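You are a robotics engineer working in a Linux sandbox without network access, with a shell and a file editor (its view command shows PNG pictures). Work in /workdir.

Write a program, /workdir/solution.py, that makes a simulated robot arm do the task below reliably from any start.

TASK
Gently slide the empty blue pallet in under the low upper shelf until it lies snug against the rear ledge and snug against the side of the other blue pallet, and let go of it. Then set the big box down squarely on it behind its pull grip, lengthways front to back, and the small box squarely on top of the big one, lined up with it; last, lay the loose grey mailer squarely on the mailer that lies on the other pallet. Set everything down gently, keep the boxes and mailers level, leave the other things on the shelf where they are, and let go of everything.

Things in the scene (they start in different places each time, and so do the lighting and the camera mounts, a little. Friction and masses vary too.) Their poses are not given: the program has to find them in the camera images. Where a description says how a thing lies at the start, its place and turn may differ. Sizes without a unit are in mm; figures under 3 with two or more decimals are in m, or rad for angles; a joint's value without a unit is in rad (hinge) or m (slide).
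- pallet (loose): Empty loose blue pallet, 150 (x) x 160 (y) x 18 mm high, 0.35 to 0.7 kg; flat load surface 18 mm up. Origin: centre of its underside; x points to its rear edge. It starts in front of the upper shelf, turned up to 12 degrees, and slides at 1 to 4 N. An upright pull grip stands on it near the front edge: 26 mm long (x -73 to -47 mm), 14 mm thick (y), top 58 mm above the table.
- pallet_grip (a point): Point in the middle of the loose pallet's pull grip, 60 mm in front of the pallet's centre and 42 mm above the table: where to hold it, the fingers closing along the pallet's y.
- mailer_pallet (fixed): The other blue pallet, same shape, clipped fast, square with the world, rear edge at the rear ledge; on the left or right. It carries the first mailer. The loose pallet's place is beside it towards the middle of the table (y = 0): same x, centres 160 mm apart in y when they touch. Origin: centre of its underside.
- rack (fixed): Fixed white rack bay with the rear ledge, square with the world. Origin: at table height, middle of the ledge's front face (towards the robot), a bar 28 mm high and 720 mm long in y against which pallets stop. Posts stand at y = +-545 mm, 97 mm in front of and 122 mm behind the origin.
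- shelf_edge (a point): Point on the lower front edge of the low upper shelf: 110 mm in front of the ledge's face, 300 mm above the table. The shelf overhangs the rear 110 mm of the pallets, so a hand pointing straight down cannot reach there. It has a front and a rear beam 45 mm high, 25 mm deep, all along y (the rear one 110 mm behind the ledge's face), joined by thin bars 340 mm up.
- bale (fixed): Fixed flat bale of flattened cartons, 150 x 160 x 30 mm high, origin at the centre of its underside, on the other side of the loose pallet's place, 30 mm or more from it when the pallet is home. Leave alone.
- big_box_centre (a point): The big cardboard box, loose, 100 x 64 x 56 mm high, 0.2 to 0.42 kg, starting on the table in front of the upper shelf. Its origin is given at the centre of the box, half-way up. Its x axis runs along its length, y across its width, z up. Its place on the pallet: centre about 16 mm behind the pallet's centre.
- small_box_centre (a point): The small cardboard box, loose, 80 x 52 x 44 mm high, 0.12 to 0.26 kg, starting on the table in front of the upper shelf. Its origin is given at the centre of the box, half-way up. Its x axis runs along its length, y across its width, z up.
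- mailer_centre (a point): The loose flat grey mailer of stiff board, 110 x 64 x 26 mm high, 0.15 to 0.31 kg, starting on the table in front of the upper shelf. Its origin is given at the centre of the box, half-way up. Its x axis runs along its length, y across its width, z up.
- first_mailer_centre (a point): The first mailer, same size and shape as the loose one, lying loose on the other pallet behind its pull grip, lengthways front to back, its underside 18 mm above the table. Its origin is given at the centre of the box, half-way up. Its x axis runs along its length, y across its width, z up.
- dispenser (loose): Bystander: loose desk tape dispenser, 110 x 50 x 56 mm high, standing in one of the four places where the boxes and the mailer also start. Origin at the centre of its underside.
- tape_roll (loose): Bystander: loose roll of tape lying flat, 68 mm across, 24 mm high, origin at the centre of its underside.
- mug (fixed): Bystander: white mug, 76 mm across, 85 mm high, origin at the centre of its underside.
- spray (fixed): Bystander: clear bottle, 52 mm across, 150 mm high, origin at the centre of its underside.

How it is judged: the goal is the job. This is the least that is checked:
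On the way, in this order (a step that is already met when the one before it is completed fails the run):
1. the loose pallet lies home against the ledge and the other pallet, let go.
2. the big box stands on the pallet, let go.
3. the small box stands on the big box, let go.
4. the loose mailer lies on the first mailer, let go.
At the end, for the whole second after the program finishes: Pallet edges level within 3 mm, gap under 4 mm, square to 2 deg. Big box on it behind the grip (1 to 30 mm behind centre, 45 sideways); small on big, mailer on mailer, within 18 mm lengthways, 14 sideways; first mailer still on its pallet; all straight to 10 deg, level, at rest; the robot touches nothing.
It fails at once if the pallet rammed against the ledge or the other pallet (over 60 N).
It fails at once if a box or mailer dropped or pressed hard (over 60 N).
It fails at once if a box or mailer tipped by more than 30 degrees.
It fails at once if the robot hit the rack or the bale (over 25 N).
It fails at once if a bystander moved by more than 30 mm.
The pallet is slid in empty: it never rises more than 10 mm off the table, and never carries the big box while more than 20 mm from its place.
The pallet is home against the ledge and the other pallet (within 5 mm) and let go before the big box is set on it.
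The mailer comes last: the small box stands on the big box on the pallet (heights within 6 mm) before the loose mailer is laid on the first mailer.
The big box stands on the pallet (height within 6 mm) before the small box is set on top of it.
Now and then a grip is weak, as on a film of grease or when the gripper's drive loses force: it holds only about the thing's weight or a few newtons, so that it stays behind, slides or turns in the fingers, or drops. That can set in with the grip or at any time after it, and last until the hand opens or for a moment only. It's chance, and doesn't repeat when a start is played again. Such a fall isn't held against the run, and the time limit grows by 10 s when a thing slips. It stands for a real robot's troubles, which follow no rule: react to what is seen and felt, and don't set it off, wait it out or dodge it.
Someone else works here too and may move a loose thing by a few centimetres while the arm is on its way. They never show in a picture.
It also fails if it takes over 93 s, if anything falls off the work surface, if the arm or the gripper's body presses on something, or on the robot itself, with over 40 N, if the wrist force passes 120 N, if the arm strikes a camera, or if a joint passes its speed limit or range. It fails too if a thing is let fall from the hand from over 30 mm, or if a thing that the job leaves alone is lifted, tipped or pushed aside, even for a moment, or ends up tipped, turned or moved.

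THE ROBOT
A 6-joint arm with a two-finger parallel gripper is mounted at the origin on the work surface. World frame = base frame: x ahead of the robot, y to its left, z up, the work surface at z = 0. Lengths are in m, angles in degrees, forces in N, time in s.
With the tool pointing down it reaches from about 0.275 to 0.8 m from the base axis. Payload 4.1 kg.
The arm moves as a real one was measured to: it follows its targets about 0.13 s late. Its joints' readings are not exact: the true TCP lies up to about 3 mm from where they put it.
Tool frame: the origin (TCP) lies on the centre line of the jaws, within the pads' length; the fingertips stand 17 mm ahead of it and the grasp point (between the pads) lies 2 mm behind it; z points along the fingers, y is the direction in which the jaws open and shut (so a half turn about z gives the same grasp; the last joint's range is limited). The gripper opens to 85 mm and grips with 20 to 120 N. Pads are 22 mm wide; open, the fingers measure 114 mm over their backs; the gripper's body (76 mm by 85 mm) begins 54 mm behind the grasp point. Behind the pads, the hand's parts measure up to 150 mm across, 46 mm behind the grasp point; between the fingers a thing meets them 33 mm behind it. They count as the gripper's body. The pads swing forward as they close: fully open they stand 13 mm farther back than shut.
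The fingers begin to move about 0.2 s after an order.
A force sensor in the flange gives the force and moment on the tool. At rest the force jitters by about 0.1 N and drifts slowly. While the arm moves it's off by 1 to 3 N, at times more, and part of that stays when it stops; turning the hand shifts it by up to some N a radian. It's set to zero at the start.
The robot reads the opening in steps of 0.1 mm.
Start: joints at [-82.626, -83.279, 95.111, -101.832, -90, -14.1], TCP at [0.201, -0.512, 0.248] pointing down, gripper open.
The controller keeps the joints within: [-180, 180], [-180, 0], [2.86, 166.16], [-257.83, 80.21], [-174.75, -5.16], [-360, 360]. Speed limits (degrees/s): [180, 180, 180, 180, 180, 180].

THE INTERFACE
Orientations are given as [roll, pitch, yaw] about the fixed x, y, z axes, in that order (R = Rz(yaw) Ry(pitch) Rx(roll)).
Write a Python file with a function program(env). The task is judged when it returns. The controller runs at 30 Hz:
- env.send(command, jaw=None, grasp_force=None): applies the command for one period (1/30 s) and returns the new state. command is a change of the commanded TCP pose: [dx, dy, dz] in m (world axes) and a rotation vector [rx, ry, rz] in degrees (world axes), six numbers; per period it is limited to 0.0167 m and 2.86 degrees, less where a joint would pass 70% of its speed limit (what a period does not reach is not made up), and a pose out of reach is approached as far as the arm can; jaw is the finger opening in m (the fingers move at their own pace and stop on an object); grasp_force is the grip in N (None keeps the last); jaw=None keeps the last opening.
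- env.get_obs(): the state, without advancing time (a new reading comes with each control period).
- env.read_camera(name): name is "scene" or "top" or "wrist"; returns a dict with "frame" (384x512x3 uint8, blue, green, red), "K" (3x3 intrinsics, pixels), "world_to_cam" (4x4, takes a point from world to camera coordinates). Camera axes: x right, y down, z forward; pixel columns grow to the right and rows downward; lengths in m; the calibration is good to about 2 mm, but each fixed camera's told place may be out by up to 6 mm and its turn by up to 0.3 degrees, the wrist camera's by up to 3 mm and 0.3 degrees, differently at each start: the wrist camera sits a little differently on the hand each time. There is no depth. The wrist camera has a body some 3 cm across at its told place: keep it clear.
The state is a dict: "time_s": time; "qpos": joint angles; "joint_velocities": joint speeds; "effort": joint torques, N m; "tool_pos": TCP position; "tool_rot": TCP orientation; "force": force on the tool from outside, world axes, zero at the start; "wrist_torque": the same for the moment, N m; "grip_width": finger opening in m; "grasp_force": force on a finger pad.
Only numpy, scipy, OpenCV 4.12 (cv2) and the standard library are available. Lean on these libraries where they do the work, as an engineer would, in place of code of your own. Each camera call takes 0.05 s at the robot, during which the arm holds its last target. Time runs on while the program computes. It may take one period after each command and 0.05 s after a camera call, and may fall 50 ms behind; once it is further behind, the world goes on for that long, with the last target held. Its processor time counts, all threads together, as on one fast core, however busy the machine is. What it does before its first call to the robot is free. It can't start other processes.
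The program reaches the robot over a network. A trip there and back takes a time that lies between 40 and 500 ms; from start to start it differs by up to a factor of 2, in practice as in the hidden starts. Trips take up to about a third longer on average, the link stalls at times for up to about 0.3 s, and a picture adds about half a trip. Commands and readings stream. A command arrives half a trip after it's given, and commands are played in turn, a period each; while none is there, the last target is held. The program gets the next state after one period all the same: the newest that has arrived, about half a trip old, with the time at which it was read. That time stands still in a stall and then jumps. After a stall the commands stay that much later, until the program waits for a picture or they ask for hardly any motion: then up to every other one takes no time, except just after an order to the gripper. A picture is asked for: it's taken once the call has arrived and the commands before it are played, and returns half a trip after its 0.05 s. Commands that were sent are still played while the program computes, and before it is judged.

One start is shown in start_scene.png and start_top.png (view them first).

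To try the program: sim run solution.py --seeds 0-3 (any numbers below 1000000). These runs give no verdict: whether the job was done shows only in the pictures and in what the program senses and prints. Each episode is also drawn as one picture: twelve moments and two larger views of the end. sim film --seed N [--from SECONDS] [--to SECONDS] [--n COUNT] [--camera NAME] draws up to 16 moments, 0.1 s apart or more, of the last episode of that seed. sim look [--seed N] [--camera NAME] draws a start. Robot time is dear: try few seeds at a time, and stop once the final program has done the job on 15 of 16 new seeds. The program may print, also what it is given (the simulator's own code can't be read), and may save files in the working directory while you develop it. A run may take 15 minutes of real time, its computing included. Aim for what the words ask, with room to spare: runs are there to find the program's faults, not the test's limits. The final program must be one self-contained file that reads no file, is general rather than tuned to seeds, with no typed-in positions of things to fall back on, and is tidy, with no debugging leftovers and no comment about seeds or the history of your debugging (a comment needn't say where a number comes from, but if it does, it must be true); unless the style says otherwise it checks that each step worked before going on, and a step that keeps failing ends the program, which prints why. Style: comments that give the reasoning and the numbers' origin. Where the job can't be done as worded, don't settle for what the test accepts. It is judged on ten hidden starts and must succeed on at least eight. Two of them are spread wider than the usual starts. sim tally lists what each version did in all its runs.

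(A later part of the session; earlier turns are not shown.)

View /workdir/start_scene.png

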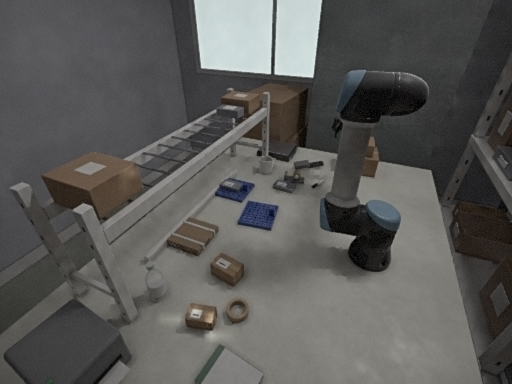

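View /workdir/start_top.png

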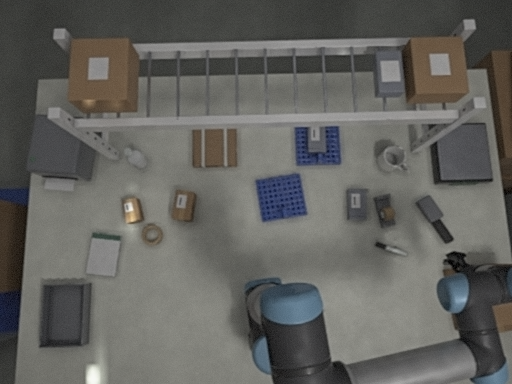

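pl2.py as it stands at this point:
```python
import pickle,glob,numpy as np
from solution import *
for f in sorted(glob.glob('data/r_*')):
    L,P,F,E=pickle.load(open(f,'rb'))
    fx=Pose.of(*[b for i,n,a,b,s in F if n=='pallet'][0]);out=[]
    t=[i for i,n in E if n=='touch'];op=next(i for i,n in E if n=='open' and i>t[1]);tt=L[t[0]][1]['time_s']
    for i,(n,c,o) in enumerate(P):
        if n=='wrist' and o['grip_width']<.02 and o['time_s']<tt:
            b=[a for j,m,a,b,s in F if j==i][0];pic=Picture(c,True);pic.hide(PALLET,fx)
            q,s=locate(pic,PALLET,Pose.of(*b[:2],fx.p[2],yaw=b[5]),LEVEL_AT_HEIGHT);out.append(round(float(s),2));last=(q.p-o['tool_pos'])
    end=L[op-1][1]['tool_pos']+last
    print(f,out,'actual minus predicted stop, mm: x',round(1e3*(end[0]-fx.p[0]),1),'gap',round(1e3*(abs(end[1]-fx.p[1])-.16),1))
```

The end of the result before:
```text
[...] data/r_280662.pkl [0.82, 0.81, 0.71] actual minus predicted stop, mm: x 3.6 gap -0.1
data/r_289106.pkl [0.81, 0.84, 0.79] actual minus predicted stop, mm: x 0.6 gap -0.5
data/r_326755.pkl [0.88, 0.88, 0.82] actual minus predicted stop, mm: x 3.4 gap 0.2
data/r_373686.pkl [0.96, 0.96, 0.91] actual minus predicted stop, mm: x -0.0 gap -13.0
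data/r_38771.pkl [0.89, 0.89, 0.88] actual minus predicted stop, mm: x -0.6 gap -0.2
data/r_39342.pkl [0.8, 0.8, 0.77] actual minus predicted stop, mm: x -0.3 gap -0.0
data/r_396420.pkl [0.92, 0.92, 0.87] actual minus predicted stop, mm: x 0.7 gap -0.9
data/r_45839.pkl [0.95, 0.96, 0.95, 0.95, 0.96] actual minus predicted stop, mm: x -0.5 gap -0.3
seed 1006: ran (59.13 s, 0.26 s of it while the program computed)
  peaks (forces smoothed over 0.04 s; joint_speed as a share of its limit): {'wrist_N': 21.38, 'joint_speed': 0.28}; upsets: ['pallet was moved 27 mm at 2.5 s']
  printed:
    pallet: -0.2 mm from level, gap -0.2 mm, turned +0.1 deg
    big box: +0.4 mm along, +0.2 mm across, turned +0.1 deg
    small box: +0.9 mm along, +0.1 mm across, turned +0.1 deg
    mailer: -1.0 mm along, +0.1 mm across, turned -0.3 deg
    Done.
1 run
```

```bash
cd /workdir; sed -i "s/fx=Pose.of(\*\[b for i,n,a,b,s in F if n=='pallet'\]\[0\])/i0=[i for i,n,a,b,s in F if n=='pallet'][0];fx=Pose.of(*max([(s,tuple(b)) for i,n,a,b,s in F if n=='pallet' and i==i0])[1])/" pl2.py; python3 pl2.py | grep -e 24085 -e 373686; md5sum solution.py; sim run solution.py --seeds 2000-2007 | grep -v -e drawn -e printed:
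```

```text
data/r_24085.pkl [0.89, 0.89, 0.81] actual minus predicted stop, mm: x 0.5 gap -0.6
data/r_373686.pkl [0.96, 0.96, 0.96] actual minus predicted stop, mm: x -0.6 gap -0.1
3a0c99a8d172cb5d346f326e541898ca  solution.py
seed 2000: ran (62.63 s, 0.35 s of it while the program computed)
  peaks (forces smoothed over 0.04 s; joint_speed as a share of its limit): {'wrist_N': 24.22, 'joint_speed': 0.32}; upsets: ['pallet was moved 18 mm at 2.2 s']
    pallet: -0.2 mm from level, gap -0.3 mm, turned +0.0 deg
    big box: -0.1 mm along, -0.0 mm across, turned +0.1 deg
    small box: +0.1 mm along, -0.2 mm across, turned +0.0 deg
    mailer: -2.0 mm along, -0.1 mm across, turned -0.3 deg
    Done.
seed 2001: ran (62.93 s, 0.39 s of it while the program computed)
  peaks (forces smoothed over 0.04 s; joint_speed as a share of its limit): {'wrist_N': 23.39, 'joint_speed': 0.31}
    pallet: -0.1 mm from level, gap -0.9 mm, turned +0.1 deg
    big box: -1.5 mm along, -0.1 mm across, turned +0.5 deg
    small box: -1.4 mm along, -0.3 mm across, turned +0.1 deg
    mailer: -1.9 mm along, -0.2 mm across, turned -0.2 deg
    Done.
seed 2002: ran (63.93 s, 0.46 s of it while the program computed)
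  peaks (forces smoothed over 0.04 s; joint_speed as a share of its limit): {'wrist_N': 20.53, 'joint_speed': 0.29}
    pallet: -0.0 mm from level, gap -1.0 mm, turned -0.0 deg
    big box: the pads press too weakly, gripping again
    big box: +0.1 mm along, +0.0 mm across, turned +0.3 deg
    small box: -0.2 mm along, +0.0 mm across, turned -0.1 deg
    mailer: -1.0 mm along, +0.0 mm across, turned -0.2 deg
    Done.
seed 2003: ran (63.62 s, 0.47 s of it while the program computed)
  peaks (forces smoothed over 0.04 s; joint_speed as a share of its limit): {'wrist_N': 10.89, 'joint_speed': 0.31}
    pallet: a stop was not felt, the grip may be weak
    pallet: +0.0 mm from level, gap -0.8 mm, turned +0.0 deg
    big box: -0.6 mm along, +0.0 mm across, turned +0.4 deg
    small box: the pads press too weakly, gripping again
    small box: -0.6 mm along, -0.0 mm across, turned +0.2 deg
    mailer: -2.1 mm along, +0.1 mm across, turned -0.3 deg
    Done.
seed 2004: ran (59.08 s, 0.3 s of it while the program computed)
  peaks (forces smoothed over 0.04 s; joint_speed as a share of its limit): {'wrist_N': 21.91, 'joint_speed': 0.25}; upsets: ['pallet was moved 35 mm at 2.5 s']
    pallet: -0.1 mm from level, gap -0.2 mm, turned +0.0 deg
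    big box: +1.0 mm along, +0.5 mm across, turned +0.2 deg
    small box: +1.1 mm along, +0.4 mm across, turned -0.3 deg
    mailer: -1.8 mm along, +0.4 mm across, turned -0.1 deg
    Done.
seed 2005: ran (61.08 s, 0.38 s of it while the program computed)
  peaks (forces smoothed over 0.04 s; joint_speed as a share of its limit): {'wrist_N': 22.76, 'joint_speed': 0.31}; upsets: ['pallet was moved 27 mm at 3.8 s']
    pallet: +0.1 mm from level, gap -0.3 mm, turned +0.1 deg
    big box: +0.1 mm along, +0.1 mm across, turned +0.2 deg
    small box: -0.8 mm along, -0.1 mm across, turned -0.6 deg
    mailer: -2.4 mm along, -0.1 mm across, turned -0.4 deg
    Done.
seed 2006: ran (62.28 s, 0.65 s of it while the program computed)
  peaks (forces smoothed over 0.04 s; joint_speed as a share of its limit): {'wrist_N': 24.25, 'joint_speed': 0.25}; upsets: ['pallet was moved 24 mm at 2.8 s']
    pallet: -0.1 mm from level, gap 0.2 mm, turned -0.1 deg
    big box: -0.9 mm along, +0.4 mm across, turned +0.2 deg
    small box: no firm contact felt, the grip may be weak
    small box: -1.3 mm along, +0.2 mm across, turned +0.1 deg
    mailer: -3.2 mm along, +0.4 mm across, turned -0.1 deg
    Done.
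seed 2007: ran (64.5 s, 1.37 s of it while the program computed)
  peaks (forces smoothed over 0.04 s; joint_speed as a share of its limit): {'wrist_N': 20.14, 'joint_speed': 0.27}; upsets: ['pallet was moved 34 mm at 3.6 s']
    pallet: +0.1 mm from level, gap -0.8 mm, turned +0.0 deg
    big box: -0.2 mm along, -0.2 mm across, turned +0.1 deg
    small box: -0.7 mm along, -0.3 mm across, turned -0.4 deg
    mailer: -1.9 mm along, -0.3 mm across, turned -0.3 deg
    Done.
8 run
```

```bash
cd /workdir; md5sum solution.py; sim tally | tail -8; ls pics | grep _20[01]
```

```text
3a0c99a8d172cb5d346f326e541898ca  solution.py
version 8, dev.py: 1 runs, on seeds 6; peak wrist force 19 N, highest fall 6 mm, largest shift of a thing to be left alone 0 mm
version 9, dev.py: 1 runs, on seeds 8; peak wrist force 23 N, highest fall 7 mm, largest shift of a thing to be left alone 0 mm
version 10, dev.py: 1 runs, on seeds 10; peak wrist force 18 N, highest fall 9 mm, largest shift of a thing to be left alone 0 mm
version 11, dev.py: 1 runs, on seeds 10; peak wrist force 18 N, highest fall 10 mm, largest shift of a thing to be left alone 0 mm
version 12, solution.py: 8 runs, on seeds 100-107; peak wrist force 120 N, highest fall 27 mm, largest shift of a thing to be left alone 0 mm
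version 13, solution.py: 13 runs, on seeds 14,16,102,203,233,1000-1007; peak wrist force 55 N, highest fall 0 mm, largest shift of a thing to be left alone 0 mm
version 14, dev.py: 1 runs, on seeds 1006; peak wrist force 50 N, highest fall 0 mm, largest shift of a thing to be left alone 0 mm
version 15, solution.py as it stands: 9 runs, on seeds 1006,2000-2007; peak wrist force 24 N, highest fall 0 mm, largest shift of a thing to be left alone 0 mm
film_132_2000.png
film_132_2001.png
film_132_2002.png
film_132_2003.png
film_132_2004.png
film_132_2005.png
film_132_2006.png
film_132_2007.png
```

```bash
cd /workdir; sim run solution.py --seeds 2008-2015 | grep -v -e drawn -e printed:; sim tally | tail -16; python3 - <<'E'
import cv2,glob,numpy as np
I=[cv2.resize(cv2.imread(glob.glob(f'pics/film_*_{s}.png')[0])[675:],(800,300),interpolation=cv2.INTER_AREA) for s in range(2000,2016)]
for k in range(2): cv2.imwrite(f'm{k}.png',np.vstack([np.hstack(I[8*k+2*i:8*k+2*i+2]) for i in range(4)]))
E
```

View /workdir/m0.png

View /workdir/m1.png

```text
seed 2008: ran (64.43 s, 0.25 s of it while the program computed)
  peaks (forces smoothed over 0.04 s; joint_speed as a share of its limit): {'wrist_N': 20.99, 'joint_speed': 0.34}
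    pallet: +0.1 mm from level, gap -0.6 mm, turned -0.1 deg
    big box: -1.2 mm along, -0.4 mm across, turned +0.2 deg
    small box: -0.9 mm along, -0.4 mm across, turned +0.1 deg
    mailer: -2.1 mm along, -0.3 mm across, turned -0.1 deg
    Done.
seed 2009: ran (64.11 s, 0.37 s of it while the program computed)
  peaks (forces smoothed over 0.04 s; joint_speed as a share of its limit): {'wrist_N': 24.47, 'joint_speed': 0.28}; upsets: ['pallet was moved 31 mm at 2.8 s']
    pallet: +0.3 mm from level, gap -1.1 mm, turned +0.2 deg
    big box: -0.6 mm along, -0.2 mm across, turned +0.2 deg
    small box: -1.3 mm along, -0.4 mm across, turned -0.2 deg
    mailer: -1.3 mm along, -0.0 mm across, turned -0.2 deg
    Done.
seed 2010: ran (61.93 s, 0.11 s of it while the program computed)
  peaks (forces smoothed over 0.04 s; joint_speed as a share of its limit): {'wrist_N': 26.04, 'joint_speed': 0.27}
    pallet: -0.1 mm from level, gap -0.2 mm, turned +0.2 deg
    big box: +0.1 mm along, +0.5 mm across, turned +0.1 deg
    small box: -0.6 mm along, +0.2 mm across, turned +0.1 deg
    mailer: -1.9 mm along, +0.3 mm across, turned -0.2 deg
    Done.
seed 2011: ran (59.18 s, 0.33 s of it while the program computed)
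  peaks (forces smoothed over 0.04 s; joint_speed as a share of its limit): {'wrist_N': 24.01, 'joint_speed': 0.29}; upsets: ['pallet was moved 30 mm at 3.7 s']
    pallet: -0.3 mm from level, gap 0.1 mm, turned +0.0 deg
    big box: +0.1 mm along, +0.1 mm across, turned +0.2 deg
    small box: -0.2 mm along, -0.1 mm across, turned -0.4 deg
    mailer: -1.0 mm along, +0.0 mm across, turned -0.3 deg
    Done.
seed 2012: ran (62.86 s, 0.39 s of it while the program computed)
  peaks (forces smoothed over 0.04 s; joint_speed as a share of its limit): {'wrist_N': 23.7, 'joint_speed': 0.33}
    pallet: -0.4 mm from level, gap -0.8 mm, turned -0.1 deg
    big box: -0.4 mm along, +0.3 mm across, turned +0.2 deg
    small box: -0.3 mm along, +0.2 mm across, turned -0.1 deg
    mailer: -2.2 mm along, +0.2 mm across, turned -0.1 deg
    Done.
seed 2013: ran (63.32 s, 0.33 s of it while the program computed)
  peaks (forces smoothed over 0.04 s; joint_speed as a share of its limit): {'wrist_N': 18.97, 'joint_speed': 0.32}; upsets: ['pallet was moved 24 mm at 2.5 s']
    pallet: +0.1 mm from level, gap -0.4 mm, turned +0.1 deg
    big box: -0.6 mm along, -0.1 mm across, turned +0.1 deg
    small box: -0.9 mm along, -0.1 mm across, turned -0.5 deg
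    mailer: -1.4 mm along, -0.1 mm across, turned -0.1 deg
    Done.
seed 2014: ran (85.72 s, 0.43 s of it while the program computed)
  peaks (forces smoothed over 0.04 s; joint_speed as a share of its limit): {'wrist_N': 25.99, 'joint_speed': 0.3}; upsets: ['pallet was moved 28 mm at 2.4 s']
    pallet: a stop was not felt, the grip may be weak
    pallet, at 22 s: not snug: +6.3 mm from level, gap -0.7 mm, turned -0.0 deg
    pallet, at 27 s: the hand bumped into something
    pallet: -0.2 mm from level, gap -0.7 mm, turned -0.1 deg
    big box: -0.3 mm along, +0.1 mm across, turned -0.2 deg
    small box: -0.2 mm along, -0.0 mm across, turned -0.4 deg
    mailer: -1.5 mm along, +0.0 mm across, turned -0.0 deg
    Done.
seed 2015: ran (64.16 s, 0.47 s of it while the program computed)
  peaks (forces smoothed over 0.04 s; joint_speed as a share of its limit): {'wrist_N': 11.16, 'joint_speed': 0.29}; upsets: ['pallet was moved 31 mm at 2.1 s']
    pallet: a stop was not felt, the grip may be weak
    pallet: -0.1 mm from level, gap 0.1 mm, turned +0.1 deg
    big box: -0.1 mm along, +0.2 mm across, turned +0.2 deg
    small box: -0.0 mm along, +0.2 mm across, turned -0.1 deg
    mailer: -2.7 mm along, -0.0 mm across, turned -0.1 deg
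    Done.
8 run
versions 1-3: 83 runs
version 4, dev.py: 1 runs, on seeds 0; peak wrist force 40 N, highest fall 0 mm, largest shift of a thing to be left alone 0 mm
version 5, dev.py: 4 runs, on seeds 0-3; peak wrist force 18 N, highest fall 0 mm, largest shift of a thing to be left alone 0 mm
version 6, dev.py: 8 runs, on seeds 4-11; peak wrist force 27 N, highest fall 0 mm, largest shift of a thing to be left alone 0 mm
version 7, dev.py: 1 runs, on seeds 4; peak wrist force 14 N, highest fall 69 mm, largest shift of a thing to be left alone 0 mm
version 8, dev.py: 1 runs, on seeds 6; peak wrist force 19 N, highest fall 6 mm, largest shift of a thing to be left alone 0 mm
version 9, dev.py: 1 runs, on seeds 8; peak wrist force 23 N, highest fall 7 mm, largest shift of a thing to be left alone 0 mm
version 10, dev.py: 1 runs, on seeds 10; peak wrist force 18 N, highest fall 9 mm, largest shift of a thing to be left alone 0 mm
version 11, dev.py: 1 runs, on seeds 10; peak wrist force 18 N, highest fall 10 mm, largest shift of a thing to be left alone 0 mm
version 12, solution.py: 8 runs, on seeds 100-107; peak wrist force 120 N, highest fall 27 mm, largest shift of a thing to be left alone 0 mm
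version 13, solution.py: 13 runs, on seeds 14,16,102,203,233,1000-1007; peak wrist force 55 N, highest fall 0 mm, largest shift of a thing to be left alone 0 mm
version 14, dev.py: 1 runs, on seeds 1006; peak wrist force 50 N, highest fall 0 mm, largest shift of a thing to be left alone 0 mm
version 15, solution.py as it stands: 17 runs, on seeds 1006,2000-2015; peak wrist force 26 N, highest fall 0 mm, largest shift of a thing to be left alone 0 mm
```

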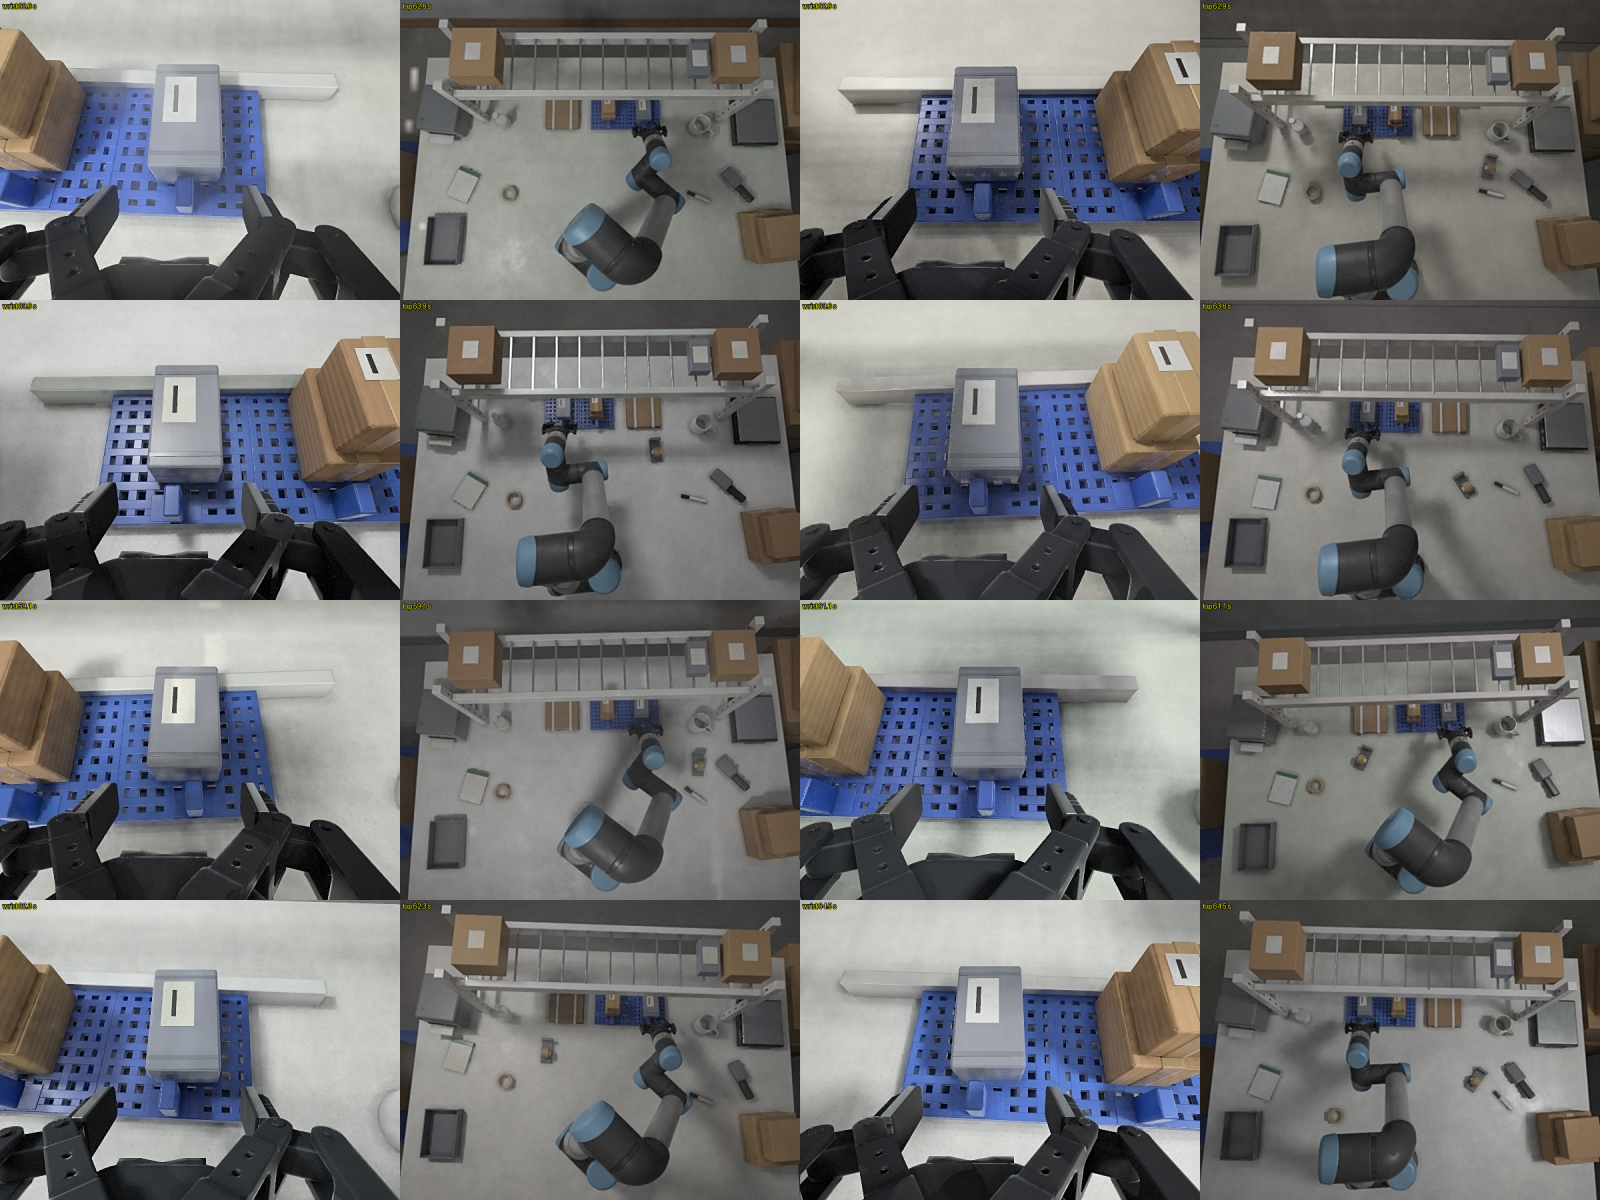

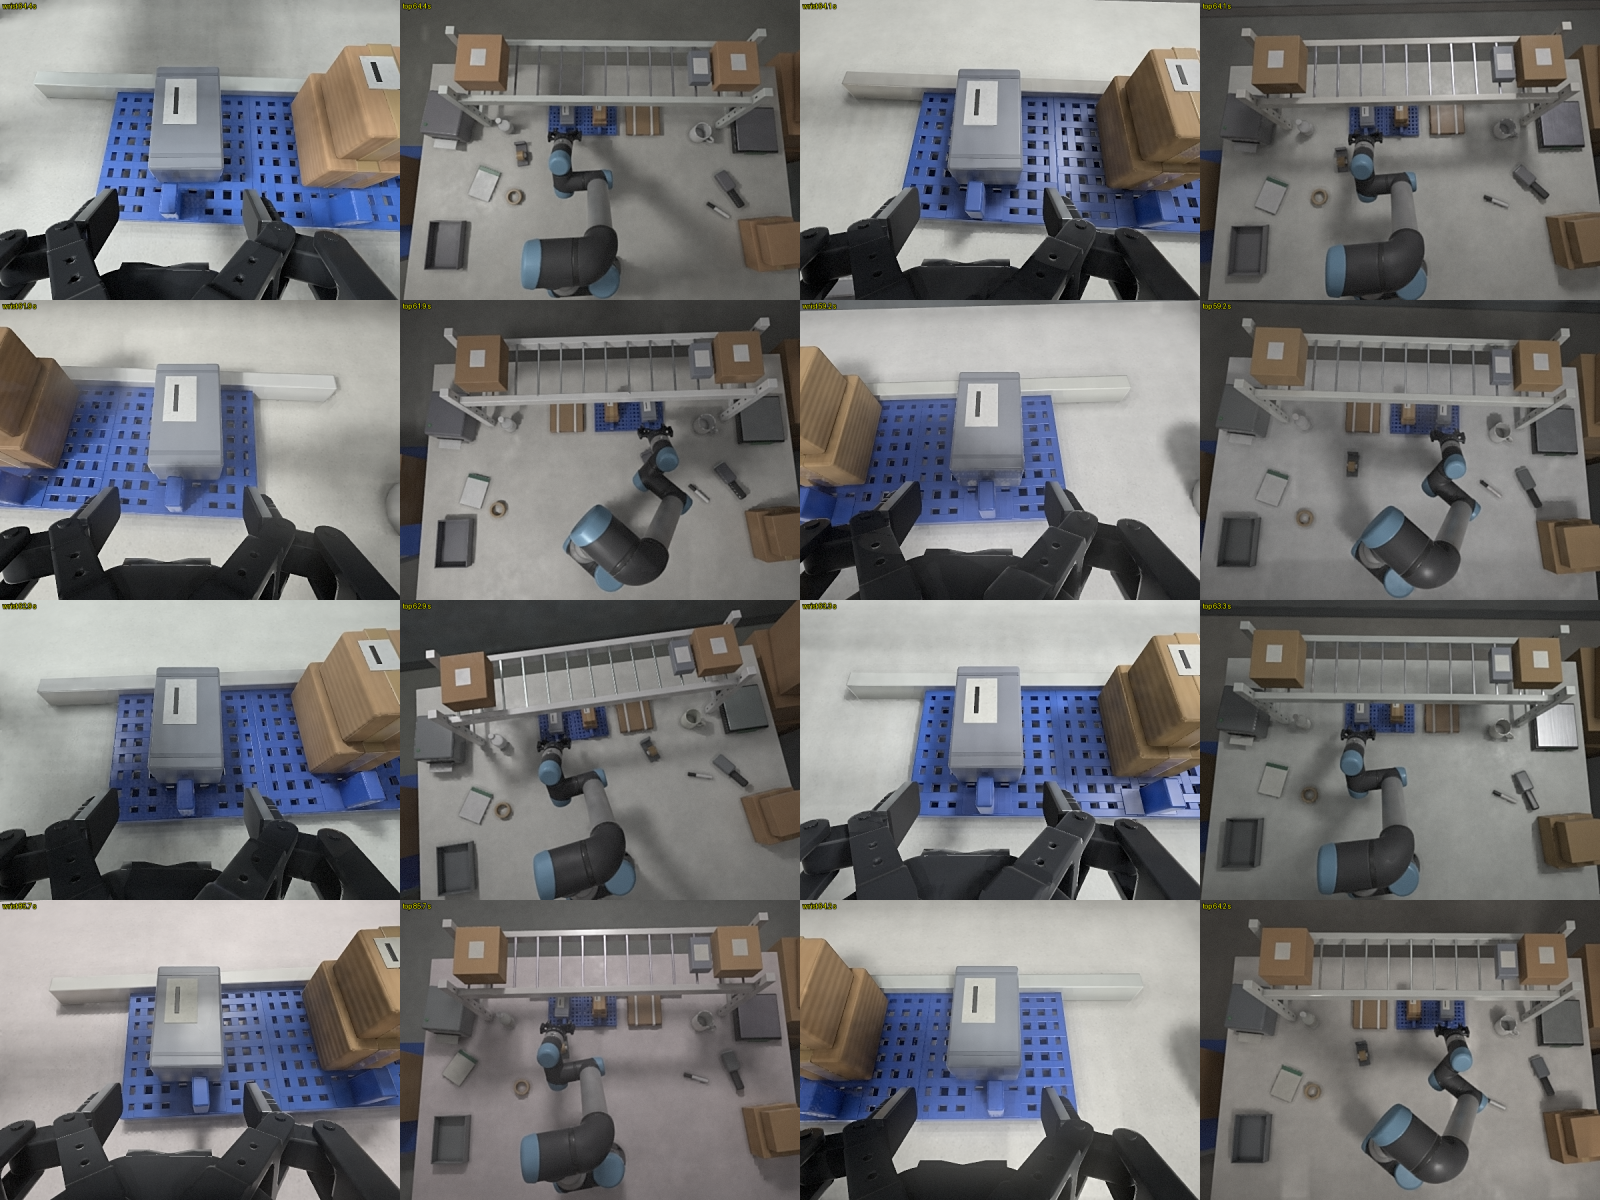

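```bash
cd /workdir; sim film --seed 2014 --from 18 --to 30 --n 16 --camera wrist; cp $(ls -t pics/part_*2014.png | head -1) m.png
```

View /workdir/m.png

```text
picture: /workdir/pics/part_3_2014.png
```

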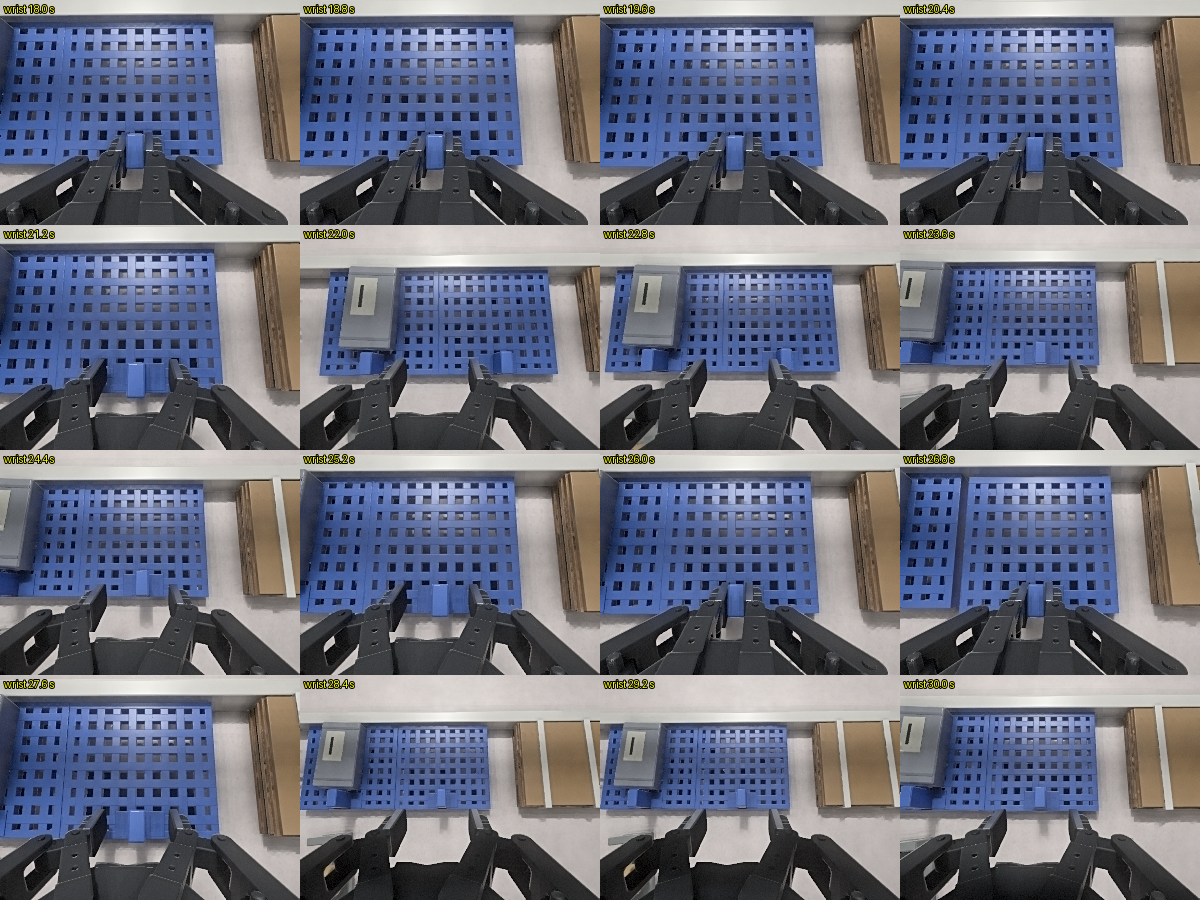

